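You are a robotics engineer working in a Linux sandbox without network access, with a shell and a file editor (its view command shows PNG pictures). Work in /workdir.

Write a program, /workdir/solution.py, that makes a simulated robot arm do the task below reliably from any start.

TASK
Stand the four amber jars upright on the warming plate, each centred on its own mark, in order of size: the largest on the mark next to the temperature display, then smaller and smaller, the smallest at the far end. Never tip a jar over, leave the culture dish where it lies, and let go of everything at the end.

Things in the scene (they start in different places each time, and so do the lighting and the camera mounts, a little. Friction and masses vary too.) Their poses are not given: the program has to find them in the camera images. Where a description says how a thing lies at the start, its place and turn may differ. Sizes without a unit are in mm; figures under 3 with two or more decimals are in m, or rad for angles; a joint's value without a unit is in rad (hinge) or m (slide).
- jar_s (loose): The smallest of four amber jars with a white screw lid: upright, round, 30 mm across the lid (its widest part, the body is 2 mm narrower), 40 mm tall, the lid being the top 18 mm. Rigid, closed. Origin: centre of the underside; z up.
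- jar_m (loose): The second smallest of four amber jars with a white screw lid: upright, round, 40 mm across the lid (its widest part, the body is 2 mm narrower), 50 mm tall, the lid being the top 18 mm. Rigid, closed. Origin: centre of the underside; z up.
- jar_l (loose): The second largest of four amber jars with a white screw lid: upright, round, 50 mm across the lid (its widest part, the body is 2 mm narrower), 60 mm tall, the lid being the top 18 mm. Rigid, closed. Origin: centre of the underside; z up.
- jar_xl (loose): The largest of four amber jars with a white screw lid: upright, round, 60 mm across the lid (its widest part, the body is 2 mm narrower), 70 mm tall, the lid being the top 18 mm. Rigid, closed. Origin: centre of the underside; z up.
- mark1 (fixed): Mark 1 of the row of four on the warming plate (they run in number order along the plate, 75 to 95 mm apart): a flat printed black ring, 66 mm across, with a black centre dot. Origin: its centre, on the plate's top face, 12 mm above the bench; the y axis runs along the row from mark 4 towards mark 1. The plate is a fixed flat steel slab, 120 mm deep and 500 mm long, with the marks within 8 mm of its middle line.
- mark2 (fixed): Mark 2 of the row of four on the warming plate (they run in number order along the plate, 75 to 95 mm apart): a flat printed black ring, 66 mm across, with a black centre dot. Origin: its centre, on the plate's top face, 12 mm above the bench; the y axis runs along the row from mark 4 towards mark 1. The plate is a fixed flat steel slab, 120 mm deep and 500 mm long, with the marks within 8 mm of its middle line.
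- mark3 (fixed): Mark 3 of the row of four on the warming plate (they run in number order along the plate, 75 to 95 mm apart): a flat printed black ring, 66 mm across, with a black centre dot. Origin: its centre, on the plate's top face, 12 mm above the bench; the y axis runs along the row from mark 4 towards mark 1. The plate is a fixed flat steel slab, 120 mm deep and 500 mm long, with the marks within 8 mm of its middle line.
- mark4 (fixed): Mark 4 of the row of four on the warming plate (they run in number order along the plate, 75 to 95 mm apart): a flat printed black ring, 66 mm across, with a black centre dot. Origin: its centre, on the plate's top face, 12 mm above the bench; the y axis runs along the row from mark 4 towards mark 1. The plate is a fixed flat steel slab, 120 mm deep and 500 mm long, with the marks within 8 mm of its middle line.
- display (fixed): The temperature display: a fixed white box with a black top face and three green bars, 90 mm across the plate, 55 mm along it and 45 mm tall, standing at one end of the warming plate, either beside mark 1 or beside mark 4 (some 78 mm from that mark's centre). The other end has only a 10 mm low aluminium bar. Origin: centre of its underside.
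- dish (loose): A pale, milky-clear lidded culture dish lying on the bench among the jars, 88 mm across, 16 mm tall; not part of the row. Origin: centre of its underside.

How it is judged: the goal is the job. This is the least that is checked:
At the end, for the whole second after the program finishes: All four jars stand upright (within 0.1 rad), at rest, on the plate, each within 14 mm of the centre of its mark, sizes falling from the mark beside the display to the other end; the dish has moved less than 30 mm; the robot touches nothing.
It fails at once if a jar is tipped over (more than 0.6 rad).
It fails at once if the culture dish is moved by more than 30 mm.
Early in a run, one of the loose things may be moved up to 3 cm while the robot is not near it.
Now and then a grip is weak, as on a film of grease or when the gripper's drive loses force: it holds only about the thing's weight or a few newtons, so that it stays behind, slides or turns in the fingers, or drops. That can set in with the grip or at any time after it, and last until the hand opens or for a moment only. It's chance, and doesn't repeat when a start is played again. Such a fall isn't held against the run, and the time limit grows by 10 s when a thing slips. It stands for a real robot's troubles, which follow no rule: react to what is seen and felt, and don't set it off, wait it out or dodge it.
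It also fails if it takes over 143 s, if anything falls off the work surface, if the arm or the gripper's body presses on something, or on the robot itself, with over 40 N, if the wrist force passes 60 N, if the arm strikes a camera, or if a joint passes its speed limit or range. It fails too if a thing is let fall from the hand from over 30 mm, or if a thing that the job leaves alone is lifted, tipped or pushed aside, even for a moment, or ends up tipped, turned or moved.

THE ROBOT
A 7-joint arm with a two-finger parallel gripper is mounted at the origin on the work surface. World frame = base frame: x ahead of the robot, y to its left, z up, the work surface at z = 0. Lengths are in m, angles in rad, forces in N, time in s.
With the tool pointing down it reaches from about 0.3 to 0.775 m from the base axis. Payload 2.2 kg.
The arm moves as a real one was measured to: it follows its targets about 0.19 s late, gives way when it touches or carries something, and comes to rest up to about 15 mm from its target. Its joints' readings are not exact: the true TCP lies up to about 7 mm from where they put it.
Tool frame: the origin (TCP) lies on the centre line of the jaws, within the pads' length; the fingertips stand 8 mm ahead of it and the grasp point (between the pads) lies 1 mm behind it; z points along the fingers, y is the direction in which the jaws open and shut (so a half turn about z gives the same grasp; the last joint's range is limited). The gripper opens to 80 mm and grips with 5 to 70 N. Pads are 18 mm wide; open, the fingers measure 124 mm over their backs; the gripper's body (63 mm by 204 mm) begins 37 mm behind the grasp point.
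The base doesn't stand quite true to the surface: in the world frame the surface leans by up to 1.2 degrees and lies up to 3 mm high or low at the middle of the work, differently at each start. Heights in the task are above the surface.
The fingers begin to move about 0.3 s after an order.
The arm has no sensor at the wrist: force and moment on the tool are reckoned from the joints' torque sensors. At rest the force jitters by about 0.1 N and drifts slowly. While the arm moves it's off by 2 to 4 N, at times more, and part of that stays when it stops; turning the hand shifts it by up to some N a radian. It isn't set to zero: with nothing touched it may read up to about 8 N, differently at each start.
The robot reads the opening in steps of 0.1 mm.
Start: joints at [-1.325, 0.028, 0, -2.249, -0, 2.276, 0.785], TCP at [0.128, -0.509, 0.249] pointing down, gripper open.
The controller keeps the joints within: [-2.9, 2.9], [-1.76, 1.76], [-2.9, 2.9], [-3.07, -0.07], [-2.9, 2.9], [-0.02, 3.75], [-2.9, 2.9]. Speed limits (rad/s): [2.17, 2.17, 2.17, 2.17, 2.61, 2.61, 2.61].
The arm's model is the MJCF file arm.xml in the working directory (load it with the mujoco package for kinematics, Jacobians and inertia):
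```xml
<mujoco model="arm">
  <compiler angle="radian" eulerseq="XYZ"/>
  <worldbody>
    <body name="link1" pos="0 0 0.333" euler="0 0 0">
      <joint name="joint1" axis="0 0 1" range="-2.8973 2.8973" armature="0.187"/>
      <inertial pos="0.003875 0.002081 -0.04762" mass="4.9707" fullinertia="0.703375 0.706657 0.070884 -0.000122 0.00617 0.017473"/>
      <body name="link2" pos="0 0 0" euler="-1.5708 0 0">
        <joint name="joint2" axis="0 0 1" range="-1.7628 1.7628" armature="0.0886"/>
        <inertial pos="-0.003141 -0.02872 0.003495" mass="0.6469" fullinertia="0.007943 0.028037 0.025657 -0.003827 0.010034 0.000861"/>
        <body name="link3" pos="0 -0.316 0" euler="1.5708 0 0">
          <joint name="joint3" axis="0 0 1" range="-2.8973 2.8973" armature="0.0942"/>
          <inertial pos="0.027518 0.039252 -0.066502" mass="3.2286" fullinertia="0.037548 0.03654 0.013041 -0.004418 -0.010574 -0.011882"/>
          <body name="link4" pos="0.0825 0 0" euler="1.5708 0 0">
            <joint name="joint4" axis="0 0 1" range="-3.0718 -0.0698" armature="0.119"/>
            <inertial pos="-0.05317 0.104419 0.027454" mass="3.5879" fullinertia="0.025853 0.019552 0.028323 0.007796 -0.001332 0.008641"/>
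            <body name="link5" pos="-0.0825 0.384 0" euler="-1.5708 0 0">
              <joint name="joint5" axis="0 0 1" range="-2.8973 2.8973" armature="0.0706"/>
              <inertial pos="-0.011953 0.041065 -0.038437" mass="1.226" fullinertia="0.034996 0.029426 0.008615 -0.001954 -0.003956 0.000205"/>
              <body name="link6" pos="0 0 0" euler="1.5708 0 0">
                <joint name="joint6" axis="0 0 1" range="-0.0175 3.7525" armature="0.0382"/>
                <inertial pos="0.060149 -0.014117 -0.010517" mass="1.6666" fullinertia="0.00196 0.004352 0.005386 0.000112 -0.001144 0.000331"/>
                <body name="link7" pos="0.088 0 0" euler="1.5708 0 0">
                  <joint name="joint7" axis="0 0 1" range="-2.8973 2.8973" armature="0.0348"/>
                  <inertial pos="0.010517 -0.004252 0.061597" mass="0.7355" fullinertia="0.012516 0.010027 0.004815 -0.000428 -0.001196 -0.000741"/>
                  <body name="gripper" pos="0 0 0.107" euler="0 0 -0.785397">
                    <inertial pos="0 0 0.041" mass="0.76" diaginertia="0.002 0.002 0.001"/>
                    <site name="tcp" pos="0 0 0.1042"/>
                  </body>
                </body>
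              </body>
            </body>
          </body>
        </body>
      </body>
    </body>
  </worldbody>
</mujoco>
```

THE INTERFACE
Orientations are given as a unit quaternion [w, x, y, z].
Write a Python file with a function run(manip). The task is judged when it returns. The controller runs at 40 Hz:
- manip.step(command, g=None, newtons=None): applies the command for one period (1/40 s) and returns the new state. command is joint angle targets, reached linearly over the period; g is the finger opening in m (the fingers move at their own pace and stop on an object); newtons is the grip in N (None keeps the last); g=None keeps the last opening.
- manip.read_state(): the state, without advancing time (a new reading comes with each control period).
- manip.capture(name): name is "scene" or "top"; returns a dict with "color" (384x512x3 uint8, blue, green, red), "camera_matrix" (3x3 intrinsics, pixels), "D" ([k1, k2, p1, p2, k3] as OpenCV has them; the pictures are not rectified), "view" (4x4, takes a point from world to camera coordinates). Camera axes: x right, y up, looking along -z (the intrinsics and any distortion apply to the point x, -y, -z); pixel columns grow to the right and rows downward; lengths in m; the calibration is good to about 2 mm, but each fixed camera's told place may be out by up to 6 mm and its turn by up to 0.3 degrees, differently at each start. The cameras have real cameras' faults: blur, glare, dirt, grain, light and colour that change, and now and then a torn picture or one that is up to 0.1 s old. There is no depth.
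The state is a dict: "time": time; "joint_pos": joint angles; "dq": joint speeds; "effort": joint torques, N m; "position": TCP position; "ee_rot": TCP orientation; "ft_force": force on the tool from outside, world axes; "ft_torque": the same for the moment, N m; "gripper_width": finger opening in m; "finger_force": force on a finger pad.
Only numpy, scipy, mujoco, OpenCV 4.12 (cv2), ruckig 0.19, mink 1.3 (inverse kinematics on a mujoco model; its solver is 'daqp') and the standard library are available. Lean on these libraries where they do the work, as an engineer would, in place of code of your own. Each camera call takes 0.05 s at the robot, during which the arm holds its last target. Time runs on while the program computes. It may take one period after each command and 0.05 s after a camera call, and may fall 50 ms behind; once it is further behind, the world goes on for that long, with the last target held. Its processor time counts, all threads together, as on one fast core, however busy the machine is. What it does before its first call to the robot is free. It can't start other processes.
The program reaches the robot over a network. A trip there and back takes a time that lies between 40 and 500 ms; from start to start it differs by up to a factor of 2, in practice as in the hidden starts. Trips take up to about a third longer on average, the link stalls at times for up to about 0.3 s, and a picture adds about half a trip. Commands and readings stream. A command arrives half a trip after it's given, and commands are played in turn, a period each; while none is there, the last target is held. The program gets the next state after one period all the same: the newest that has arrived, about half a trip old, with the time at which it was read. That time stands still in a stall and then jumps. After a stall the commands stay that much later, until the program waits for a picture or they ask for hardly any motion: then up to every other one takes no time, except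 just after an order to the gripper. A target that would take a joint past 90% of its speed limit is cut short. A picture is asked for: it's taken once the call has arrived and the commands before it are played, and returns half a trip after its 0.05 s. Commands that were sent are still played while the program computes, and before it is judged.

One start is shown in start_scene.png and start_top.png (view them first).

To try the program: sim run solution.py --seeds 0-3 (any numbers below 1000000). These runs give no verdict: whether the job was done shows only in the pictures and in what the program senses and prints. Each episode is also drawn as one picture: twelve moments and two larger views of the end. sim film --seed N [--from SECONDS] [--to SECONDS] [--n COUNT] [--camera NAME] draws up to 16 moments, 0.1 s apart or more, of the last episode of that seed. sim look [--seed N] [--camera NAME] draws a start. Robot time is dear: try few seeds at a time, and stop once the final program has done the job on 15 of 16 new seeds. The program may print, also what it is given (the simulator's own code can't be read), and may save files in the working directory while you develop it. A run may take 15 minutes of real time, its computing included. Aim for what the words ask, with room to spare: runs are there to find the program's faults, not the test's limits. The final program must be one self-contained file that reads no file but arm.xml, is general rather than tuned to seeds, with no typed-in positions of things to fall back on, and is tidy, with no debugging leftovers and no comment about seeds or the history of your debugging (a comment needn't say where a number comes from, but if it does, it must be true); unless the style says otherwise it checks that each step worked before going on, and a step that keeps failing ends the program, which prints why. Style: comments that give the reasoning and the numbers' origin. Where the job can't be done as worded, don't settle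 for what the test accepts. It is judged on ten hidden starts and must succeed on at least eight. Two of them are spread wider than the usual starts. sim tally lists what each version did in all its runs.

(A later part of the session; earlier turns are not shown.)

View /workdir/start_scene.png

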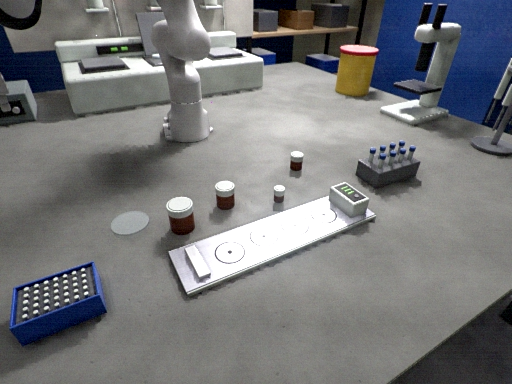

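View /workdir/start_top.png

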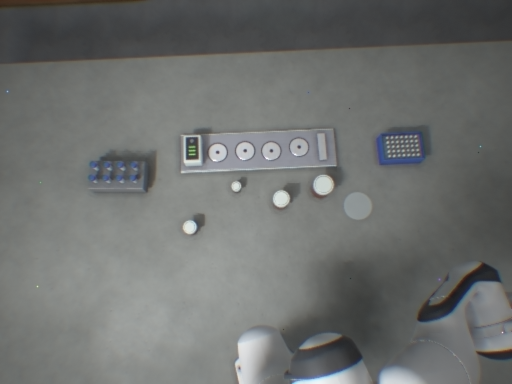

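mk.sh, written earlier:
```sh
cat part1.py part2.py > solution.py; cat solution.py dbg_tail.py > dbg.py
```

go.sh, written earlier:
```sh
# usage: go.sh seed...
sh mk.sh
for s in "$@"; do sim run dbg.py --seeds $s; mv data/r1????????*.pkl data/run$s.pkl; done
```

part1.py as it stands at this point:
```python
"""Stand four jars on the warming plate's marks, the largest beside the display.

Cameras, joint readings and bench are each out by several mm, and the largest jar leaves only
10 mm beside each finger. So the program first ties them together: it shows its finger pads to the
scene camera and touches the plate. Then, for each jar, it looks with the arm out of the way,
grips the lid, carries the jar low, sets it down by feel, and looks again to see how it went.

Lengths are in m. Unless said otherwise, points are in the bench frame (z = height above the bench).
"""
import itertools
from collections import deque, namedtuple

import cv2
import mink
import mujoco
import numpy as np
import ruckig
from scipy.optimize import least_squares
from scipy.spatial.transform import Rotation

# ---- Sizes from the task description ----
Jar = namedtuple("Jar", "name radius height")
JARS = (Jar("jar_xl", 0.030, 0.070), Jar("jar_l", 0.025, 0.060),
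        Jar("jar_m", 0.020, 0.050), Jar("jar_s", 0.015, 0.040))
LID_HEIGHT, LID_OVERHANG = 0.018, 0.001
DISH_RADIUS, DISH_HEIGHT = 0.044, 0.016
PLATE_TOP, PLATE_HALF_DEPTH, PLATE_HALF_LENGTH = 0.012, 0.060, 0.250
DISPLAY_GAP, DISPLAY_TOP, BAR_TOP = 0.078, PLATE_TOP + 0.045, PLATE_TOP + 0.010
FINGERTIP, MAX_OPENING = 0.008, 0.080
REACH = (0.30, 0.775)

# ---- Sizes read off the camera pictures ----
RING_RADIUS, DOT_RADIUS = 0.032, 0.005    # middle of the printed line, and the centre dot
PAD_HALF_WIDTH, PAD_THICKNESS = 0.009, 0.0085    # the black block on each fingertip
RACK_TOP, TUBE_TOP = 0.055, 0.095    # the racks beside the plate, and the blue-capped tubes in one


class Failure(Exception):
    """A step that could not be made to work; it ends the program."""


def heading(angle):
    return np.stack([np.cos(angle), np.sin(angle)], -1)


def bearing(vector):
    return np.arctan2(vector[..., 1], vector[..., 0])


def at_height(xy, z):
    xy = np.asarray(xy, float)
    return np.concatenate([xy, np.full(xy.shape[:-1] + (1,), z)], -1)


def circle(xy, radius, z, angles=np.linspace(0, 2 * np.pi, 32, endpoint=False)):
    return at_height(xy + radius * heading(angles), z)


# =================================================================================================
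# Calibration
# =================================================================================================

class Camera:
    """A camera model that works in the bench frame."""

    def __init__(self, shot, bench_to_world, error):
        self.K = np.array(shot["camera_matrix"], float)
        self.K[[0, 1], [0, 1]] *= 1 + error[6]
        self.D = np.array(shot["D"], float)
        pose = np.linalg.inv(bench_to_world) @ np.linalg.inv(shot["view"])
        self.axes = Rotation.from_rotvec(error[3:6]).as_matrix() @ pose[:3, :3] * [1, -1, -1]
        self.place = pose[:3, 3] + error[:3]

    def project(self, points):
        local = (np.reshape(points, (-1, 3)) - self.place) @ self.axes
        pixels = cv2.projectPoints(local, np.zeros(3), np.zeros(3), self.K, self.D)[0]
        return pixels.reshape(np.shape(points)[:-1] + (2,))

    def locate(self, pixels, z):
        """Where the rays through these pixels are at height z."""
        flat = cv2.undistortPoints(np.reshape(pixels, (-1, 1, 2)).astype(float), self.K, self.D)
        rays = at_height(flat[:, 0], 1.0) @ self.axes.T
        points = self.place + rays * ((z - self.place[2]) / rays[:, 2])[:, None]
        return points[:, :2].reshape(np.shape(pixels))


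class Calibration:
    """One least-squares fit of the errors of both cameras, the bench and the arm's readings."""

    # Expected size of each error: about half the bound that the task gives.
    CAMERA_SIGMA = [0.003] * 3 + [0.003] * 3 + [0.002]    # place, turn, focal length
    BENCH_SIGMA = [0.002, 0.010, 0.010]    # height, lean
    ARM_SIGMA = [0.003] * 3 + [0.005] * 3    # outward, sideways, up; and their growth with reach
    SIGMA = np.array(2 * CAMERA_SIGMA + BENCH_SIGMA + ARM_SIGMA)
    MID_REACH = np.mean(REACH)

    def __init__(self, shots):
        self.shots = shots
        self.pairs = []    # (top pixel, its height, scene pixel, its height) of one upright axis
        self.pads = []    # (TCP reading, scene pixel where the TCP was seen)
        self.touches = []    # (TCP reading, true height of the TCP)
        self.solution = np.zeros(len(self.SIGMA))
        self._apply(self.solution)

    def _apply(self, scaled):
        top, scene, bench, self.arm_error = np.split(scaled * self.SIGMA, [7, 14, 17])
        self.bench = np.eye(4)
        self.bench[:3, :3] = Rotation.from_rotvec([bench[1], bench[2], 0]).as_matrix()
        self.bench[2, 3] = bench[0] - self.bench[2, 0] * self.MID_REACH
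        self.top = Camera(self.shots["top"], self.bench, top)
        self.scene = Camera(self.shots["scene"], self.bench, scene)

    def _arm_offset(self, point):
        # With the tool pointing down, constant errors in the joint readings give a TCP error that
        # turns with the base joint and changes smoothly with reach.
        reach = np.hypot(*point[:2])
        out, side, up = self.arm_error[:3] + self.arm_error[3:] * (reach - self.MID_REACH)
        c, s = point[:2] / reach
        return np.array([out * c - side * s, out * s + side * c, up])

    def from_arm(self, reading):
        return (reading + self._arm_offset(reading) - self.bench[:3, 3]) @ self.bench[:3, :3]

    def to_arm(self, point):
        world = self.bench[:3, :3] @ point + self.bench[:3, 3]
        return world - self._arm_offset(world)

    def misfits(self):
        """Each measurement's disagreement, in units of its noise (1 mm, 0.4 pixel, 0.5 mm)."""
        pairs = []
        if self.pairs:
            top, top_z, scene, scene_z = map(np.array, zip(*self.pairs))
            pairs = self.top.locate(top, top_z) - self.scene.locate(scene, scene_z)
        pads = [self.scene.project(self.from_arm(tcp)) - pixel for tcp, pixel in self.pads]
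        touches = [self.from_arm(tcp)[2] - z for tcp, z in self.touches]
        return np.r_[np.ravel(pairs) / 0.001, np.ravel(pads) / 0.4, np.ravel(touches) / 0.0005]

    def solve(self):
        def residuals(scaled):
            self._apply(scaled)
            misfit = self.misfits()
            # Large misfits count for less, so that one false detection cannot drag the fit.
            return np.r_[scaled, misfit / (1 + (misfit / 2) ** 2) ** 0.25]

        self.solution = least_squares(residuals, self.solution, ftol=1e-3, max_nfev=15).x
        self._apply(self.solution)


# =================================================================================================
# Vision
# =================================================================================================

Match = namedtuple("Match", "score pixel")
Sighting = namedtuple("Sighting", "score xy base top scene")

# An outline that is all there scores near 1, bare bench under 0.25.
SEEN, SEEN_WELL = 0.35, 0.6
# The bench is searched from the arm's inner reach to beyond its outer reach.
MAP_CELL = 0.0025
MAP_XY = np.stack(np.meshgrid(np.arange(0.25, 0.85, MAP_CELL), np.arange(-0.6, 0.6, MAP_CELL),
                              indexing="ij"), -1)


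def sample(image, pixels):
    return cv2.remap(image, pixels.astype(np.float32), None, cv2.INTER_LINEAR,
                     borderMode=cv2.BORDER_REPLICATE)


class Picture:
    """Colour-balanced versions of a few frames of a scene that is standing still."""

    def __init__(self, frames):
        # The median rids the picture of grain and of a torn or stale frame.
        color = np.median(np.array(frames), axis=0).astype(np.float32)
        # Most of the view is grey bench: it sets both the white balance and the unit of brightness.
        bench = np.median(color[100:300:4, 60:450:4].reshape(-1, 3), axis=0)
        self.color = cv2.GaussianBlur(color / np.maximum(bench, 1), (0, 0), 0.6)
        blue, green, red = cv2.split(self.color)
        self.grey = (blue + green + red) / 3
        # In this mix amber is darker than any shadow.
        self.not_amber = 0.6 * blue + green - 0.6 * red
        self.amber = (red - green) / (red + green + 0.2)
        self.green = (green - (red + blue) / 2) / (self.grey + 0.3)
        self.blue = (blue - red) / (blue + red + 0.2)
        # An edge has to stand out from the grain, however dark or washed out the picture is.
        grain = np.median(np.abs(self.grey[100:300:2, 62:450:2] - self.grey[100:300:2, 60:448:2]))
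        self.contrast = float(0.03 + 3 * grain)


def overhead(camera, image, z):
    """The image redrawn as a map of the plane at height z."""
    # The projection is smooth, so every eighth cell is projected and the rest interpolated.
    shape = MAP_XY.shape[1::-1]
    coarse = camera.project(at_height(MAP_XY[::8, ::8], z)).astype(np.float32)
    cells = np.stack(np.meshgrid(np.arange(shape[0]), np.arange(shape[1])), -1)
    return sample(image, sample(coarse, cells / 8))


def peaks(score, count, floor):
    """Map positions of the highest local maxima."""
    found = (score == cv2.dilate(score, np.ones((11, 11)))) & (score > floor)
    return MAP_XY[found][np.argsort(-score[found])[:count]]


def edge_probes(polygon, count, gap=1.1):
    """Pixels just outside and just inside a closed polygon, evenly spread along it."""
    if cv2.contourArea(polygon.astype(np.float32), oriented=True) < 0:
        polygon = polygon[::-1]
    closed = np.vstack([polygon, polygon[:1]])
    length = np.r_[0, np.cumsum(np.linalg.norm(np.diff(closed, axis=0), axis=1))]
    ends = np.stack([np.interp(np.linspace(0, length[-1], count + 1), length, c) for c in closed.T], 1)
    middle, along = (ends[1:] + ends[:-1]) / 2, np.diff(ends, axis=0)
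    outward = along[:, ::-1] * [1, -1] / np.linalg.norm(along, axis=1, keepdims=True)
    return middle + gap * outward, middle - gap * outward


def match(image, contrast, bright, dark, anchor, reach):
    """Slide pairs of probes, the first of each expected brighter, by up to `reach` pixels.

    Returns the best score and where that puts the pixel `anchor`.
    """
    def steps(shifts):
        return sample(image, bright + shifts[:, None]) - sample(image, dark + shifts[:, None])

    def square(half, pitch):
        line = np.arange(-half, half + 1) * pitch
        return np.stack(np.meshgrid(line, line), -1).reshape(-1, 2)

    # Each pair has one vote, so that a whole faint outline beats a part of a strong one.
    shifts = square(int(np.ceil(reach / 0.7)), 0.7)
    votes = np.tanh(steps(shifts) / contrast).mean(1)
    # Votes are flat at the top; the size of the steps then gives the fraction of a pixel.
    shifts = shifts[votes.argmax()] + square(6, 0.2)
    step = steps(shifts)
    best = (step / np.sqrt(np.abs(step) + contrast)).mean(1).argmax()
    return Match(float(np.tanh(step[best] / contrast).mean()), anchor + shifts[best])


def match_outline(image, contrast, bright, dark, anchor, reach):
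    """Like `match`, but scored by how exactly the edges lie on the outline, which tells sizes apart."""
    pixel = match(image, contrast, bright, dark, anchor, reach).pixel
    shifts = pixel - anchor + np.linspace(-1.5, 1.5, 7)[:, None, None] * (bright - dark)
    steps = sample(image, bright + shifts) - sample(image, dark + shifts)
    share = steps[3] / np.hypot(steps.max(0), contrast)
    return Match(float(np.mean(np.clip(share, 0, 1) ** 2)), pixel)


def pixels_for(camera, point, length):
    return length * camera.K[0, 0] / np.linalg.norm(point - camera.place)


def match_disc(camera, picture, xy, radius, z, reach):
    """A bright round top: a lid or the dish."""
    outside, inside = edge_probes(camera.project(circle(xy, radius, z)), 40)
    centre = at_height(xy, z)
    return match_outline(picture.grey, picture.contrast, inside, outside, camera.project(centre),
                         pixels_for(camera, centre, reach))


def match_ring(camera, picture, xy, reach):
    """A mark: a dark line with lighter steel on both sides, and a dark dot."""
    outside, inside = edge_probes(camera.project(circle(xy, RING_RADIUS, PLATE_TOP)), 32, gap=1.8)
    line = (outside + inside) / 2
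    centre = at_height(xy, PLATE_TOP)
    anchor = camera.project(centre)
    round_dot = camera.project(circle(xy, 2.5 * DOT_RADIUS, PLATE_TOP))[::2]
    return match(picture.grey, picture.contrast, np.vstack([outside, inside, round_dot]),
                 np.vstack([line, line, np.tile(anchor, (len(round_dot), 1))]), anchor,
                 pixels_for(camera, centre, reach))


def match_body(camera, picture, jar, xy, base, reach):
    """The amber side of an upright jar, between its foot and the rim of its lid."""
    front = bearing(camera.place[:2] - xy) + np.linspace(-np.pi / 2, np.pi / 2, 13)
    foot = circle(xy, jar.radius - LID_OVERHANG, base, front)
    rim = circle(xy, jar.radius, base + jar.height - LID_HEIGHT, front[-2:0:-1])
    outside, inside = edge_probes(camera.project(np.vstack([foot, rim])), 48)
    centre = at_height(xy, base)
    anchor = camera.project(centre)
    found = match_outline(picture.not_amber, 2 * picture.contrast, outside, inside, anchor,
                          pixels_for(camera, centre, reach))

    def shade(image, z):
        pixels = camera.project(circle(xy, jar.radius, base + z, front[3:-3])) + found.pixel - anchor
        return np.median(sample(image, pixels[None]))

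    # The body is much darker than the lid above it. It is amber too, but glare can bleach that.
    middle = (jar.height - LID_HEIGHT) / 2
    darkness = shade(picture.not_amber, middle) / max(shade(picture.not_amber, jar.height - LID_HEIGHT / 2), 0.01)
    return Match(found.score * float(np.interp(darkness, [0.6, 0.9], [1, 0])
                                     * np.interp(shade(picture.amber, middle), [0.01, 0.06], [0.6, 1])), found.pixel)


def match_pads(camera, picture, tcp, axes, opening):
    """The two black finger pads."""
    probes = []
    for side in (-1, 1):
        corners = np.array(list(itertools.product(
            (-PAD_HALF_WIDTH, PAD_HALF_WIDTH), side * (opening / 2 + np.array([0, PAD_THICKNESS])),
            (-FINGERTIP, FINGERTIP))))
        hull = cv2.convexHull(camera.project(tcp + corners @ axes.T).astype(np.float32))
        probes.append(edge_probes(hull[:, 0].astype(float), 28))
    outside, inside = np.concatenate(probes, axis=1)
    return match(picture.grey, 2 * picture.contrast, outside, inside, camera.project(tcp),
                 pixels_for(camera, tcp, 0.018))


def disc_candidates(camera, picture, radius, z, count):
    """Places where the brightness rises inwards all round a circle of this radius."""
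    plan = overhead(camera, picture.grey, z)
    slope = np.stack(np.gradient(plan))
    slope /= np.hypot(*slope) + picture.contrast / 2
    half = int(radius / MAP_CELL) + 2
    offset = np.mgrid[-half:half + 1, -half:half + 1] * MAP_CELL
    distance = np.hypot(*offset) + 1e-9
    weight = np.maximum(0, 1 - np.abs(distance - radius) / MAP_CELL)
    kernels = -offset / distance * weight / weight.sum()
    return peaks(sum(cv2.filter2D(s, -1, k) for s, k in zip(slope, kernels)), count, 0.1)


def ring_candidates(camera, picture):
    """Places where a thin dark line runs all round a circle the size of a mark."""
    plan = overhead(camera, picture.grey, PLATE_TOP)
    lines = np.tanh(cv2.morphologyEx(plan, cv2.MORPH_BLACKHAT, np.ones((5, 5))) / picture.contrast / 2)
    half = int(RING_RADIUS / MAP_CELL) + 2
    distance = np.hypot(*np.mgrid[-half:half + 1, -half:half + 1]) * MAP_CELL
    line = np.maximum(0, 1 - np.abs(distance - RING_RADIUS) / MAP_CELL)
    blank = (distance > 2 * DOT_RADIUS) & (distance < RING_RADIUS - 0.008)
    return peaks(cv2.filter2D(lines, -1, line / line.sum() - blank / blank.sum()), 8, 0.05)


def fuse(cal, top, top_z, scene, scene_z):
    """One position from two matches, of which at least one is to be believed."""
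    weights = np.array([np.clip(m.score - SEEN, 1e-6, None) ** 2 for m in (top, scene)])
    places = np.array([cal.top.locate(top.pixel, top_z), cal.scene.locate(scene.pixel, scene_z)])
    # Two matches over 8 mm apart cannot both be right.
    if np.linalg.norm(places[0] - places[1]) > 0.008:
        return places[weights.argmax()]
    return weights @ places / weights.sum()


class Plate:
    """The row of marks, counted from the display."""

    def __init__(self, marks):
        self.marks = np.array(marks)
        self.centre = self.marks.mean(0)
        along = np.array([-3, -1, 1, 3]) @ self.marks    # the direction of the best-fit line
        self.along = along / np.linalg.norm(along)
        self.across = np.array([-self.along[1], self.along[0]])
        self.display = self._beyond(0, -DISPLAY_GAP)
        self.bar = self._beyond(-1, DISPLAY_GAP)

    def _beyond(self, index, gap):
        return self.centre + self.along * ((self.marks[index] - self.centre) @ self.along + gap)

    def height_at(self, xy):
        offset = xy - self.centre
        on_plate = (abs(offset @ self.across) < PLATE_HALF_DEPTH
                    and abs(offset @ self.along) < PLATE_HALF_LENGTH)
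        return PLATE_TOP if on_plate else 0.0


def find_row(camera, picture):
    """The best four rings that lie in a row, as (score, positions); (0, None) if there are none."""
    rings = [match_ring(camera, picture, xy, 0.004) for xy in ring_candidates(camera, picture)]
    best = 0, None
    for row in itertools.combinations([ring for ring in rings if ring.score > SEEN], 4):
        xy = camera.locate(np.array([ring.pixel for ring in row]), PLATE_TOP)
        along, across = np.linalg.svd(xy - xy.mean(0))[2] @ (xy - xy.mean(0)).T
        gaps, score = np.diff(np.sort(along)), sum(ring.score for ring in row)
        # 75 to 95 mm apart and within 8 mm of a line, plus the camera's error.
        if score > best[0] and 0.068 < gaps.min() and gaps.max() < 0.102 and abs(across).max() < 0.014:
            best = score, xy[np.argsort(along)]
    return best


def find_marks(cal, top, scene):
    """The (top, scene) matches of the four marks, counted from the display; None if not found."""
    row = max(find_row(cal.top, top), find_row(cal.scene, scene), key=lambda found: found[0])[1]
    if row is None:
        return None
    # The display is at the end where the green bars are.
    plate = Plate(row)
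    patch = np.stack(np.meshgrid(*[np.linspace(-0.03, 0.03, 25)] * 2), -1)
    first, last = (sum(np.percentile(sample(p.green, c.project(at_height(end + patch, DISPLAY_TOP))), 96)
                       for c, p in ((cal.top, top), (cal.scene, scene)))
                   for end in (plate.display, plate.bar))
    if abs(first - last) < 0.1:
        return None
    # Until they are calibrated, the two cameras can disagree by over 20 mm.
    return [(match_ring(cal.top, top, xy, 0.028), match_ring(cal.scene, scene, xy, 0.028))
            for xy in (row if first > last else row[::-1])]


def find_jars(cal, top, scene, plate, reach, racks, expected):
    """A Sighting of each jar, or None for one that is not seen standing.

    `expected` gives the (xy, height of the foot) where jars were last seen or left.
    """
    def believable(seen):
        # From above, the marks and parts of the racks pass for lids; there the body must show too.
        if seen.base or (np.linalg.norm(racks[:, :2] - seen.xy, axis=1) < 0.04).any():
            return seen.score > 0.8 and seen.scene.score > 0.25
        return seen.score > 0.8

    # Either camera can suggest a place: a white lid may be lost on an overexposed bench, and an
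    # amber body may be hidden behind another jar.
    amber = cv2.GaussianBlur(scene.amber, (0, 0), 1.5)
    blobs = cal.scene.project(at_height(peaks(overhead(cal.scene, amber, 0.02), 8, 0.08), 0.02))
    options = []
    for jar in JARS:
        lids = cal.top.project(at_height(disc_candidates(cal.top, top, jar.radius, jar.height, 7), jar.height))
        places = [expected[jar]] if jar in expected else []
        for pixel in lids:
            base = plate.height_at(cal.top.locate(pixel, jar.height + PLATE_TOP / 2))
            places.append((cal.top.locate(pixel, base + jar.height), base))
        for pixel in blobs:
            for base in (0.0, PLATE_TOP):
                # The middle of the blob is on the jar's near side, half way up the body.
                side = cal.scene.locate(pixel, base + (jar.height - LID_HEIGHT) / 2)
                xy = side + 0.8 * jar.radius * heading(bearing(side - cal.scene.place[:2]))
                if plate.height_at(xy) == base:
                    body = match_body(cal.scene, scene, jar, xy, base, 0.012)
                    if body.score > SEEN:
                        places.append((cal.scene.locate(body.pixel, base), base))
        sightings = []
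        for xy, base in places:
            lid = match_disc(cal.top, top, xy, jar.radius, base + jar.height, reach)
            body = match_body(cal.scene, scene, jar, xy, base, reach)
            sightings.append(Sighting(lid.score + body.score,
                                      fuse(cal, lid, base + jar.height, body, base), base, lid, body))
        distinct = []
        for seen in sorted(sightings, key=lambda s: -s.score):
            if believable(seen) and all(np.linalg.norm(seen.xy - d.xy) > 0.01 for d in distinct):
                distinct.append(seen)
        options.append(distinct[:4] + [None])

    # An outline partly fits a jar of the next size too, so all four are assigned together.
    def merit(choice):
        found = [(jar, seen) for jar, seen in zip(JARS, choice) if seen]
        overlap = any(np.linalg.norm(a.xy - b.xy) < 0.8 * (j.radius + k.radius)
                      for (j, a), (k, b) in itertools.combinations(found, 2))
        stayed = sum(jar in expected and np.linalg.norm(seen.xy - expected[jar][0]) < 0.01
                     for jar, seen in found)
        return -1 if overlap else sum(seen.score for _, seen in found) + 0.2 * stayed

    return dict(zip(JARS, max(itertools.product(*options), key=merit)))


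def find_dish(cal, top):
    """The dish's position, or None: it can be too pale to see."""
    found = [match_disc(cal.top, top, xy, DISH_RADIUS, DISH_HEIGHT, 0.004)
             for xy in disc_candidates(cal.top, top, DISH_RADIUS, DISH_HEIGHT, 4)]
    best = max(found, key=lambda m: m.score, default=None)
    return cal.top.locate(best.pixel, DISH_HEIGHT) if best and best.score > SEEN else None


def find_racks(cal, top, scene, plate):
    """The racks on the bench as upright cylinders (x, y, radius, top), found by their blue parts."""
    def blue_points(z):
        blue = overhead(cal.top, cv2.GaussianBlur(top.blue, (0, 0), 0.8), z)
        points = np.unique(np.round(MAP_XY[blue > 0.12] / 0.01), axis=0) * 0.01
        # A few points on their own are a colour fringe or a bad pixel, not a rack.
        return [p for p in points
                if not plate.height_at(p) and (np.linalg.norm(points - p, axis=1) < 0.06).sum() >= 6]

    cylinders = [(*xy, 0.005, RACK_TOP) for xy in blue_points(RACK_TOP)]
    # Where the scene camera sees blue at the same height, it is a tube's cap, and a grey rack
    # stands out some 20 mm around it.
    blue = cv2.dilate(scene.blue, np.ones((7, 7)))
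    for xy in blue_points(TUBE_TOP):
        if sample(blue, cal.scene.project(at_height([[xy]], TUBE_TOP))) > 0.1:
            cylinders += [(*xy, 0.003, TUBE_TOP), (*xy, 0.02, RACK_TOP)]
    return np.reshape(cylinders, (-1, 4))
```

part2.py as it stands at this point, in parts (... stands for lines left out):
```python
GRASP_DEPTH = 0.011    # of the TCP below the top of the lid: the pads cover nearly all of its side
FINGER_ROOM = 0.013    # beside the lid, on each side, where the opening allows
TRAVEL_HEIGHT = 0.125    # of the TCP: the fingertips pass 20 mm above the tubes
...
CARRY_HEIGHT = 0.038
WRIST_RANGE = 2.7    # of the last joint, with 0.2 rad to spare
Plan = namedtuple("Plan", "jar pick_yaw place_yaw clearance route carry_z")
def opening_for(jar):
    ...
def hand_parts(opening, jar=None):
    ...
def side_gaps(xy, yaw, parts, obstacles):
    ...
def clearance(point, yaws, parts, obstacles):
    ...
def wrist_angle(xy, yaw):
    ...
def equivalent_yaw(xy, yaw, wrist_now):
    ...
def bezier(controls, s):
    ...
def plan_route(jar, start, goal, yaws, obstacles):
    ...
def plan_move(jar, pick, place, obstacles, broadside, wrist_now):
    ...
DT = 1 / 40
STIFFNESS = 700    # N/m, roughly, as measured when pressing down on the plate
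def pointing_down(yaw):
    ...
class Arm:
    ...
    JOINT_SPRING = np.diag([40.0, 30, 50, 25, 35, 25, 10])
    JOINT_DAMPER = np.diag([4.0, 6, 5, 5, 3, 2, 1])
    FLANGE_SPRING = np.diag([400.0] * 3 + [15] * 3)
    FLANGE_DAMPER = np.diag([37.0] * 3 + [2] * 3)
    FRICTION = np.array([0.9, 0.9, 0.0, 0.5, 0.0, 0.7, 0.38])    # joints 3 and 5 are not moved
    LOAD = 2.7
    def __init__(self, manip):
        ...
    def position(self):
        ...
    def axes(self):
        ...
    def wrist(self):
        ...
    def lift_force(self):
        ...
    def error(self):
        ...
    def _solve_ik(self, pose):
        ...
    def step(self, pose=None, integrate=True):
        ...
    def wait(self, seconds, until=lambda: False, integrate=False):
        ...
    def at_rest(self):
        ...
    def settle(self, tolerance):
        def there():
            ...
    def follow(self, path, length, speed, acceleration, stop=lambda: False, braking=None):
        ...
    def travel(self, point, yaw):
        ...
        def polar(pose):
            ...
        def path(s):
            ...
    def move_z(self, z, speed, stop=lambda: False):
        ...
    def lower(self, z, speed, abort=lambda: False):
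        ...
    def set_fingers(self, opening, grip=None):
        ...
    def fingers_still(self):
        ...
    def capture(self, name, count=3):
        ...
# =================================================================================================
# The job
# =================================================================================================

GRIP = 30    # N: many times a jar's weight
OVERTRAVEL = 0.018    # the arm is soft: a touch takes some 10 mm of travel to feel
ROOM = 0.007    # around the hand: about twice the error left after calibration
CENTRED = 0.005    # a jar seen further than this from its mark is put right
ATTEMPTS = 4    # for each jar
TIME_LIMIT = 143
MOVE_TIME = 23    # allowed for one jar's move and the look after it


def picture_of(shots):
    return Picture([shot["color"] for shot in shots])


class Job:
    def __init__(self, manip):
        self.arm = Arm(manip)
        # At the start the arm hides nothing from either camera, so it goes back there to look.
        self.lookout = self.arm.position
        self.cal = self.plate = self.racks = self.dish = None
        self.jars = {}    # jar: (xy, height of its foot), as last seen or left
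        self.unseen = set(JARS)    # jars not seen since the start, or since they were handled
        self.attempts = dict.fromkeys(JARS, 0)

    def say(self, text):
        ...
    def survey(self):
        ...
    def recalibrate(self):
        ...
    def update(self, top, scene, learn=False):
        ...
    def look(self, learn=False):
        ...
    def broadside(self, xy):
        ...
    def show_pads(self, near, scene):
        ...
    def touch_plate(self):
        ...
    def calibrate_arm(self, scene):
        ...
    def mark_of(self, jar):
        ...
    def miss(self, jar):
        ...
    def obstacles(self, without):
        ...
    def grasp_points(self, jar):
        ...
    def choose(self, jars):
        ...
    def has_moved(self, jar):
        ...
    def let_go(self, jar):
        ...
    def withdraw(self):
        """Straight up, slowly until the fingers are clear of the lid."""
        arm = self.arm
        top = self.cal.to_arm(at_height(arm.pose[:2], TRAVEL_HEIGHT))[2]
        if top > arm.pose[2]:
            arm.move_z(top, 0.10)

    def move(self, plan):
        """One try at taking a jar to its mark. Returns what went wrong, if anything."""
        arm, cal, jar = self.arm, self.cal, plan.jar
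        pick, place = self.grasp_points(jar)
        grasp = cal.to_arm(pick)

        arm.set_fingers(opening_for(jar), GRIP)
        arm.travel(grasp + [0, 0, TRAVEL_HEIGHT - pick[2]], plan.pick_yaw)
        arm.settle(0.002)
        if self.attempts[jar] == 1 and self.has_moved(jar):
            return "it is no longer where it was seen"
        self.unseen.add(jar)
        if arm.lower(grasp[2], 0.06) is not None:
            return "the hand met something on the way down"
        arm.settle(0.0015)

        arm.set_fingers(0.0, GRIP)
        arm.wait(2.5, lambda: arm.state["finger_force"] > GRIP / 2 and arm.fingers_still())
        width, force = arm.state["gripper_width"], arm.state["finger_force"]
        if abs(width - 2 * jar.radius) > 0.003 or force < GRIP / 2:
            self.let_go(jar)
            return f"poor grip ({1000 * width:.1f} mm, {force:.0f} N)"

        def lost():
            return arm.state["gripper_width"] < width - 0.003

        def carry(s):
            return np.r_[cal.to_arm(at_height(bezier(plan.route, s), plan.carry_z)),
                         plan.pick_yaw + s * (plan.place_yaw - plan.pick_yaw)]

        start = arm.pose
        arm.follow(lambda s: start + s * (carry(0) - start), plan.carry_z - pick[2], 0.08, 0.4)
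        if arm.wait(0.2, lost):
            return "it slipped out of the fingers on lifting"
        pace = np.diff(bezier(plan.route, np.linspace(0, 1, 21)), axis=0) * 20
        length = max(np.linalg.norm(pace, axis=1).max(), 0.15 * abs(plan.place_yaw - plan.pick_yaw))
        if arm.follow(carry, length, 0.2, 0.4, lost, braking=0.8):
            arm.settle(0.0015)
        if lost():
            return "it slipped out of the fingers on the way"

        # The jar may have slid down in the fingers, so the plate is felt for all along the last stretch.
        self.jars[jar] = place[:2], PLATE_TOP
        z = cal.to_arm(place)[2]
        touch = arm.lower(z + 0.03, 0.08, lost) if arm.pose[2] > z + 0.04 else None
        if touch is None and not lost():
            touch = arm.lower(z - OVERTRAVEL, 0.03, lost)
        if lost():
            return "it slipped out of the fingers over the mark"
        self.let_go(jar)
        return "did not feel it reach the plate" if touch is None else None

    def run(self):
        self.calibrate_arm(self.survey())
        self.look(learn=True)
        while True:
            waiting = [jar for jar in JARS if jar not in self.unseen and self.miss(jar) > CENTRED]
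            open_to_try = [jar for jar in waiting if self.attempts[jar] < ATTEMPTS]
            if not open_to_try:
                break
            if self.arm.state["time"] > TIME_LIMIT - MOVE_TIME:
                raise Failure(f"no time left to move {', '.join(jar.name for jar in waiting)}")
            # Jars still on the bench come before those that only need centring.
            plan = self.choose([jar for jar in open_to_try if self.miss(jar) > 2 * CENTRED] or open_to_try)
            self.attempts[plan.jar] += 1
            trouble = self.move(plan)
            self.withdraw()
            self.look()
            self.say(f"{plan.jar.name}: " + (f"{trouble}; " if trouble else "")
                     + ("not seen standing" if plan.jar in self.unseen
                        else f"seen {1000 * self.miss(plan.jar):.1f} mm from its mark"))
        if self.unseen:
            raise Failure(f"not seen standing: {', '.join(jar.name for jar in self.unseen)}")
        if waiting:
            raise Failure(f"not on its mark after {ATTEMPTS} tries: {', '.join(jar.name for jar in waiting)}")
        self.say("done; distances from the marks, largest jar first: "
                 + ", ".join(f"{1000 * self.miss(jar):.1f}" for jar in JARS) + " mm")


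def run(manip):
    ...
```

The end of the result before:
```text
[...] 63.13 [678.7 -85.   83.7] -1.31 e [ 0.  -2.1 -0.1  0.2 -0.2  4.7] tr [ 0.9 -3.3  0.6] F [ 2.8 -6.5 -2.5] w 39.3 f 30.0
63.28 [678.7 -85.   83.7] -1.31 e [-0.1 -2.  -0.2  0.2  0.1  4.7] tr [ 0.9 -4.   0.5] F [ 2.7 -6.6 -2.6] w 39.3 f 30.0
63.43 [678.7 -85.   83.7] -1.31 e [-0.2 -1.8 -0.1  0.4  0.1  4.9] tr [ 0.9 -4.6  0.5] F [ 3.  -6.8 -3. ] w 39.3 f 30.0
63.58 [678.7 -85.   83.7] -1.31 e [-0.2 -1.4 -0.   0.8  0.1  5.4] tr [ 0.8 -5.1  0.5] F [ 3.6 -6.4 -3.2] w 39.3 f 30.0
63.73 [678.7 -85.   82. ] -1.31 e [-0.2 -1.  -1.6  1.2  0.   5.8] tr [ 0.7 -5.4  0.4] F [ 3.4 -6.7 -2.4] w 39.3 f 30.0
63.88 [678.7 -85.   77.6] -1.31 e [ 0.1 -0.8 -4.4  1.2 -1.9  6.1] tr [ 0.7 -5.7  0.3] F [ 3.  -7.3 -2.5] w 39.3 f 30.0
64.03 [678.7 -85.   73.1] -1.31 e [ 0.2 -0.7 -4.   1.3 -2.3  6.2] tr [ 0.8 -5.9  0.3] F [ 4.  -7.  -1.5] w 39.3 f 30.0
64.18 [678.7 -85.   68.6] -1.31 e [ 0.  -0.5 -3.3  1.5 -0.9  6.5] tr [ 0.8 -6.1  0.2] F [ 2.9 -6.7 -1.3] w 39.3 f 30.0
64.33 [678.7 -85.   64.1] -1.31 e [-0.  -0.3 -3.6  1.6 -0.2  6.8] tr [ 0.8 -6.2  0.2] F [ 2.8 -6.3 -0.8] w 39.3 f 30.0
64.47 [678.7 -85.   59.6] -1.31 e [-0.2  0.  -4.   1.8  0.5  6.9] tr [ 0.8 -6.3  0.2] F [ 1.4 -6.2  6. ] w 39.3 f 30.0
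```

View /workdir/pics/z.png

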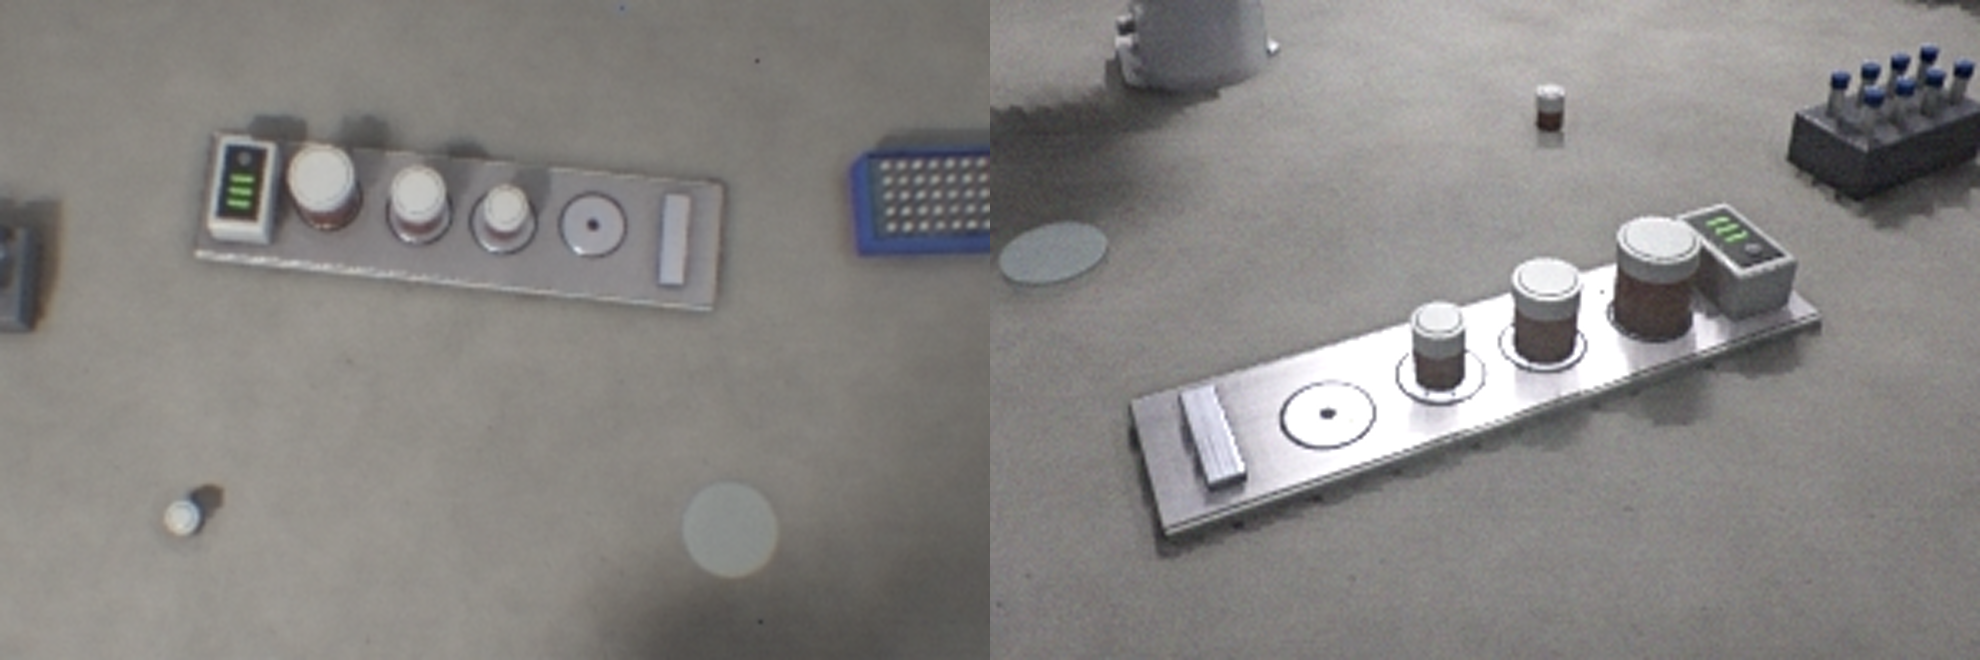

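```bash
cd /workdir; python - <<'E'
s=open('part1.py').read()
s=s.replace('''    def project(self, points):
''','''    def project(self, points):
        if not np.size(points):
            return np.zeros((0, 2))
''')
s=s.replace("0.02), 8, 0.08), 0.02))","0.02), 8, 0.03), 0.02))")
s=s.replace('''# An outline that is all there scores near 1, bare bench under 0.25.
''','''# Scores run from 0 (no such outline there) to 1 (all of it, exactly in place).
''')
open('part1.py','w').write(s)
s=open('part2.py').read()
s=s.replace('''CENTRED = 0.005 ''','''CENTRED = 0.006 ''')
s=s.replace('''ATTEMPTS = 4    # for each jar
TIME_LIMIT = 143
MOVE_TIME = 23    # allowed for one jar's move and the look after it
''','''ATTEMPTS = 5    # for each jar
TIME_LIMIT, TIME_PER_SLIP = 143, 10
MOVE_TIME = 21    # one jar's move and the look after it take 15 to 20 s
''')
s=s.replace('''        self.attempts = dict.fromkeys(JARS, 0)
''','''        self.attempts = dict.fromkeys(JARS, 0)
        self.deadline = TIME_LIMIT
''')
s=s.replace("self.cal = self.plate = self.racks","self.cal = self.mark_matches = self.plate = self.racks")
s=s.replace('''    def move(self, plan):''','''    def slipped(self, jar, when):
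        """Note that the jar has left the fingers; it will be somewhere under the hand."""
        xy = self.cal.from_arm(self.arm.position)[:2]
        self.jars[jar] = xy, self.plate.height_at(xy)
        self.deadline += TIME_PER_SLIP
        return f"it slipped out of the fingers {when}"

    def move(self, plan):''')
import re
s=re.sub(r'return "it slipped out of the fingers ([a-z ]+)"',r'return self.slipped(jar, "\1")',s)
s=s.replace("> TIME_LIMIT - MOVE_TIME","> self.deadline - MOVE_TIME")
open('part2.py','w').write(s)
E
sh mk.sh; python margins.py data/run10*.pkl | cut -c1-110; sh go.sh 100 104 105 106 107| grep -v -e '^1 run' -e printed: -e drawn -e "^    {"
```

```text
run100 0.98+0.80 0.96+0.83 0.98+0.69 0.97+0.83 | size margin 0.78 | phantom    ----   None None dish 0.83
run100 0.98+0.79 0.96+0.83 0.98+0.65 0.97+0.82 | size margin 9.00 | phantom    ----   None None dish 0.84
run100 0.90+0.67 0.96+0.84 0.98+0.66 0.97+0.83 | size margin 0.81 | phantom    ----   None None dish 0.83
run100 0.91+0.68 0.97+0.84 0.97+0.65 0.97+0.82 | size margin 0.79 | phantom    ----   None None dish 0.84
run100 0.90+0.70 0.93+0.59 0.98+0.68 0.97+0.82 | size margin 0.72 | phantom    ----   None None dish 0.83
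run100 0.90+0.64 0.94+0.51 0.95+0.57 0.97+0.82 | size margin 0.61 | phantom    ----   None None dish 0.83
run101 0.95+0.90 0.85+0.88 0.99+0.87 0.99+0.87 | size margin 9.00 | phantom    ----   None None dish 0.91
run101 0.95+0.90 0.85+0.88 0.99+0.89 0.99+0.87 | size margin 0.92 | phantom    ----   None None dish 0.91
run101 0.73+0.68 0.80+0.88 0.99+0.90 0.97+0.87 | size margin 0.83 | phantom    ----   None None dish 0.93
run101 0.76+0.67 0.66+0.78 0.99+0.89 0.99+0.87 | size margin 0.42 | phantom    ----   None None dish 0.92
run101 0.73+0.67 0.65+0.78 0.70+0.83 0.99+0.87 | size margin 0.45 | phantom    ----   None None dish 0.92
run101 0.75+0.69 0.67+0.78 0.74+0.82 0.72+0.83 | size margin 0.34 | phantom    ----   None None dish 0.93
run102 0.99+0.87 0.95+0.92 0.99+0.90 0.99+0.88 | size margin 9.00 | phantom    ----   None None dish 0.81
run102 0.99+0.87 0.96+0.92 0.99+0.90 0.99+0.88 | size margin 9.00 | phantom    ----   None None dish 0.80
run102 0.99+0.86 0.95+0.92 0.99+0.90 0.99+0.88 | size margin 9.00 | phantom    ----   None None dish 0.81
run102 0.69+0.60 0.95+0.92 0.99+0.90 0.99+0.89 | size margin 0.39 | phantom    ----   None None dish 0.82
run102 0.68+0.60 0.95+0.92 0.90+0.85 0.99+0.89 | size margin 0.41 | phantom    ----   None None dish 0.80
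run102 0.72+0.58 0.75+0.74 0.96+0.83 0.99+0.89 | size margin 0.40 | phantom    ----   None None dish 0.80
run102 0.73+0.60 0.72+0.75 0.94+0.83 0.82+0.74 | size margin 0.45 | phantom    ----   None None dish 0.80
run103 0.99+0.83 0.96+0.89 0.99+0.82 0.97+0.86 | size margin 9.00 | phantom    ----   None None dish 0.94
run103 0.97+0.84 0.96+0.89 0.99+0.84 0.97+0.86 | size margin 9.00 | phantom    ----   None None dish 0.94
run103 0.85+0.66 0.96+0.89 0.99+0.84 0.97+0.86 | size margin 9.00 | phantom    ----   None None dish 0.94
run103 0.85+0.66 0.76+0.67 0.99+0.84 0.97+0.86 | size margin 0.56 | phantom    ----   None None dish 0.94
run103 0.85+0.66 0.76+0.67 0.85+0.79 0.97+0.86 | size margin 0.58 | phantom    ----   None None dish 0.94
run103 0.85+0.66 0.76+0.67 0.86+0.79 0.84+0.84 | size margin 0.58 | phantom    ----   None None dish 0.94
seed 100: ran (90.07 s, 1.59 s of it while the program computed)
  peaks (forces smoothed over 0.04 s; joint_speed as a share of its limit): {'wrist_N': 7.57, 'joint_speed': 0.51}
              touch 35.4 above limit, err [-0.7 -0.1 -1.1] w 9.9
      14.9 s  cal pads 3 misfit [ 0.4 -0.5 -0.2 -0.2 -0.   0.7  0.1] arm [-3.2 -0.8 -1.6  1.7  0.7 -0.8] maxprior 1.2
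      17.5 s    plan jar_xl at [432.  -65.5] yaw -0.65->-1.57 clear 15 foot 38 dish [ 319.1 -252.4]
              touch 18.0 above limit, err [-1.3 -0.5 -1.3] w 59.5
      35.1 s  jar_xl: seen 0.5 mm from its mark
      35.1 s    plan jar_l at [ 421.5 -208.1] yaw -1.83->-1.83 clear 25 foot 38 dish [ 319.1 -252.4]
              touch 18.0 above limit, err [-1.9 -1.  -1. ] w 49.4
      50.7 s  jar_l: seen 0.6 mm from its mark
      50.7 s    plan jar_m at [519.   95.4] yaw -0.26->-1.70 clear 24 foot 38 dish [ 319.1 -252.4]
              touch 18.6 above limit, err [-1.   0.6 -1.2] w 39.5
      69.9 s  jar_m: seen 1.6 mm from its mark
      69.9 s    plan jar_s at [344.4 244.1] yaw -1.05->-1.31 clear 28 foot 38 dish [ 319.1 -252.4]
              touch 15.6 above limit, err [-1.6  0.2 -1.1] w 29.2
      88.4 s  jar_s: seen 3.4 mm from its mark
      88.4 s  done; distances from the marks, largest jar first: 0.5, 0.8, 1.6, 3.4 mm
seed 104: ran (91.13 s, 1.77 s of it while the program computed)
  peaks (forces smoothed over 0.04 s; joint_speed as a share of its limit): {'wrist_N': 9.96, 'joint_speed': 0.44}
              touch 35.8 above limit, err [-0.8 -0.  -1.2] w 9.9
      16.0 s  cal pads 3 misfit [ 0.4 -0.5 -0.2  0.  -0.1  0.4  0.1] arm [-4.6  1.3 -2.  -1.1  0.9 -0.2] maxprior 1.5
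      18.5 s    plan jar_xl at [576.5 217.4] yaw 1.83->1.57 clear 15 foot 38 dish [ 442.5 -119.1]
              touch 17.5 above limit, err [-1.3  0.7 -1.2] w 59.5
      37.8 s  jar_xl: seen 1.4 mm from its mark
      37.8 s    plan jar_l at [505.3 285.3] yaw 2.09->1.57 clear 26 foot 38 dish [ 442.5 -119.1]
              touch 17.1 above limit, err [-1.6  0.2 -1.1] w 49.4
      55.2 s  jar_l: seen 0.4 mm from its mark
      55.2 s    plan jar_m at [514.1  89. ] yaw 1.96->1.70 clear 25 foot 38 dish [ 442.5 -119.1]
              touch 17.7 above limit, err [-1.6  0.1 -1.1] w 39.5
      71.7 s  jar_m: seen 0.3 mm from its mark
      71.7 s    plan jar_s at [ 556.6 -305.8] yaw 0.13->1.18 clear 12 foot 38 dish [ 442.5 -119.4]
              touch 19.7 above limit, err [-0.4 -0.5 -1.3] w 29.4
      89.5 s  jar_s: seen 2.7 mm from its mark
      89.5 s  done; distances from the marks, largest jar first: 1.5, 0.3, 0.6, 2.7 mm
seed 105: ran (89.51 s, 1.62 s of it while the program computed)
  peaks (forces smoothed over 0.04 s; joint_speed as a share of its limit): {'wrist_N': 6.63, 'joint_speed': 0.45}
              touch 36.8 above limit, err [-0.7  0.1 -1.1] w 9.9
      15.2 s  cal pads 3 misfit [ 0.1 -0.6 -0.1  0.1 -0.1  0.6  0.2] arm [-3.4  1.1 -2.4  0.2  0.4 -1.3] maxprior 1.5
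      17.7 s    plan jar_xl at [ 460.7 -237.1] yaw 0.13->1.44 clear 15 foot 38 dish [439.1 161.8]
              touch 16.0 above limit, err [-1.1 -0.7 -1.1] w 59.5
      36.2 s  jar_xl: seen 5.7 mm from its mark
      36.2 s    plan jar_l at [427.6 304.6] yaw 1.96->1.57 clear 22 foot 38 dish [439.1 161.8]
              touch 17.6 above limit, err [-1.5 -0.3 -1.1] w 49.4
      55.5 s  jar_l: seen 3.0 mm from its mark
      55.5 s    plan jar_m at [ 512.  -169.2] yaw 1.83->1.83 clear 25 foot 38 dish [439.1 161.8]
              touch 21.8 above limit, err [-1.2 -0.8 -1.1] w 39.3
      71.9 s  jar_m: seen 1.8 mm from its mark
      71.9 s    plan jar_s at [ 542.4 -106.4] yaw 2.62->1.96 clear 25 foot 38 dish [439.1 161.8]
              touch 17.9 above limit, err [-1.4  0.4 -1.1] w 29.4
      87.8 s  jar_s: seen 0.5 mm from its mark
      87.8 s  done; distances from the marks, largest jar first: 5.1, 3.0, 1.8, 0.5 mm
seed 106: ran (100.43 s, 1.81 s of it while the program computed)
  peaks (forces smoothed over 0.04 s; joint_speed as a share of its limit): {'wrist_N': 6.92, 'joint_speed': 0.55}
              touch 36.9 above limit, err [-0.7  0.1 -1.1] w 9.9
      15.4 s  cal pads 3 misfit [ 0.7 -0.3 -0.4  0.2  0.2  0.4  0.3] arm [-4.2 -0.6 -2.3  1.3  2.5 -1.5] maxprior 1.6
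      18.1 s    plan jar_xl at [ 503.4 -135.5] yaw -0.26->-1.44 clear 15 foot 38 dish [457.5 265.6]
      28.7 s  jar_xl: it slipped out of the fingers on lifting; seen 273.6 mm from its mark
      28.7 s    plan jar_xl at [ 502.6 -137.5] yaw -1.18->-1.44 clear 15 foot 38 dish [457.5 265.6]
              touch 17.0 above limit, err [-1.2 -0.9 -1. ] w 59.5
      46.4 s  jar_xl: seen 2.0 mm from its mark
      46.4 s    plan jar_l at [ 433.5 -219.6] yaw -1.70->-1.70 clear 23 foot 38 dish [457.5 265.6]
              touch 16.9 above limit, err [-1.4 -0.8 -1.1] w 49.4
      63.4 s  jar_l: seen 0.4 mm from its mark
      63.4 s    plan jar_m at [448.4 166. ] yaw -1.18->-1.31 clear 27 foot 38 dish [457.5 265.6]
              touch 20.4 above limit, err [-1.5  0.3 -1.1] w 39.5
      81.6 s  jar_m: seen 2.7 mm from its mark
      81.6 s    plan jar_s at [507.7 122.2] yaw -0.79->-1.31 clear 27 foot 38 dish [457.5 265.6]
              touch 23.5 above limit, err [-1.6  0.9 -1.1] w 29.4
      98.8 s  jar_s: seen 2.6 mm from its mark
      98.8 s  done; distances from the marks, largest jar first: 2.1, 0.4, 2.8, 2.6 mm
seed 107: ran (85.31 s, 1.68 s of it while the program computed)
  peaks (forces smoothed over 0.04 s; joint_speed as a share of its limit): {'wrist_N': 11.66, 'joint_speed': 0.51}
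              touch 36.8 above limit, err [-0.6  0.1 -1. ] w 9.9
      14.7 s  cal pads 3 misfit [ 0.5 -0.2  0.2 -0.3 -0.4 -0.2 -0.1] arm [-3.3 -0.1 -3.6  0.8  0.1  0.4] maxprior 1.2
      16.9 s    plan jar_xl at [ 453.8 -176.2] yaw -0.52->-1.31 clear 15 foot 38 dish [386.2 -85.7]
              touch 22.5 above limit, err [-0.4  0.5 -1.1] w 59.5
      32.8 s  jar_xl: seen 2.6 mm from its mark
      32.8 s    plan jar_l at [345.3 298.5] yaw -0.92->-1.44 clear 19 foot 38 dish [386.2 -85.7]
              touch 20.8 above limit, err [ 0.4 -0.3 -1. ] w 49.4
      52.2 s  jar_l: seen 3.7 mm from its mark
      52.2 s    plan jar_m at [ 376.  -336.5] yaw -2.62->-1.83 clear 28 foot 38 dish [386.2 -85.7]
              touch 16.9 above limit, err [-1.1 -0.8 -1.1] w 39.5
      68.2 s  jar_m: seen 0.9 mm from its mark
      68.2 s    plan jar_s at [433.5  14.6] yaw -1.18->-1.44 clear 25 foot 38 dish [386.2 -85.7]
              touch 17.4 above limit, err [-0.9 -0.1 -1.1] w 29.4
      83.7 s  jar_s: seen 2.3 mm from its mark
      83.7 s  done; distances from the marks, largest jar first: 1.4, 4.1, 0.9, 2.3 mm
```

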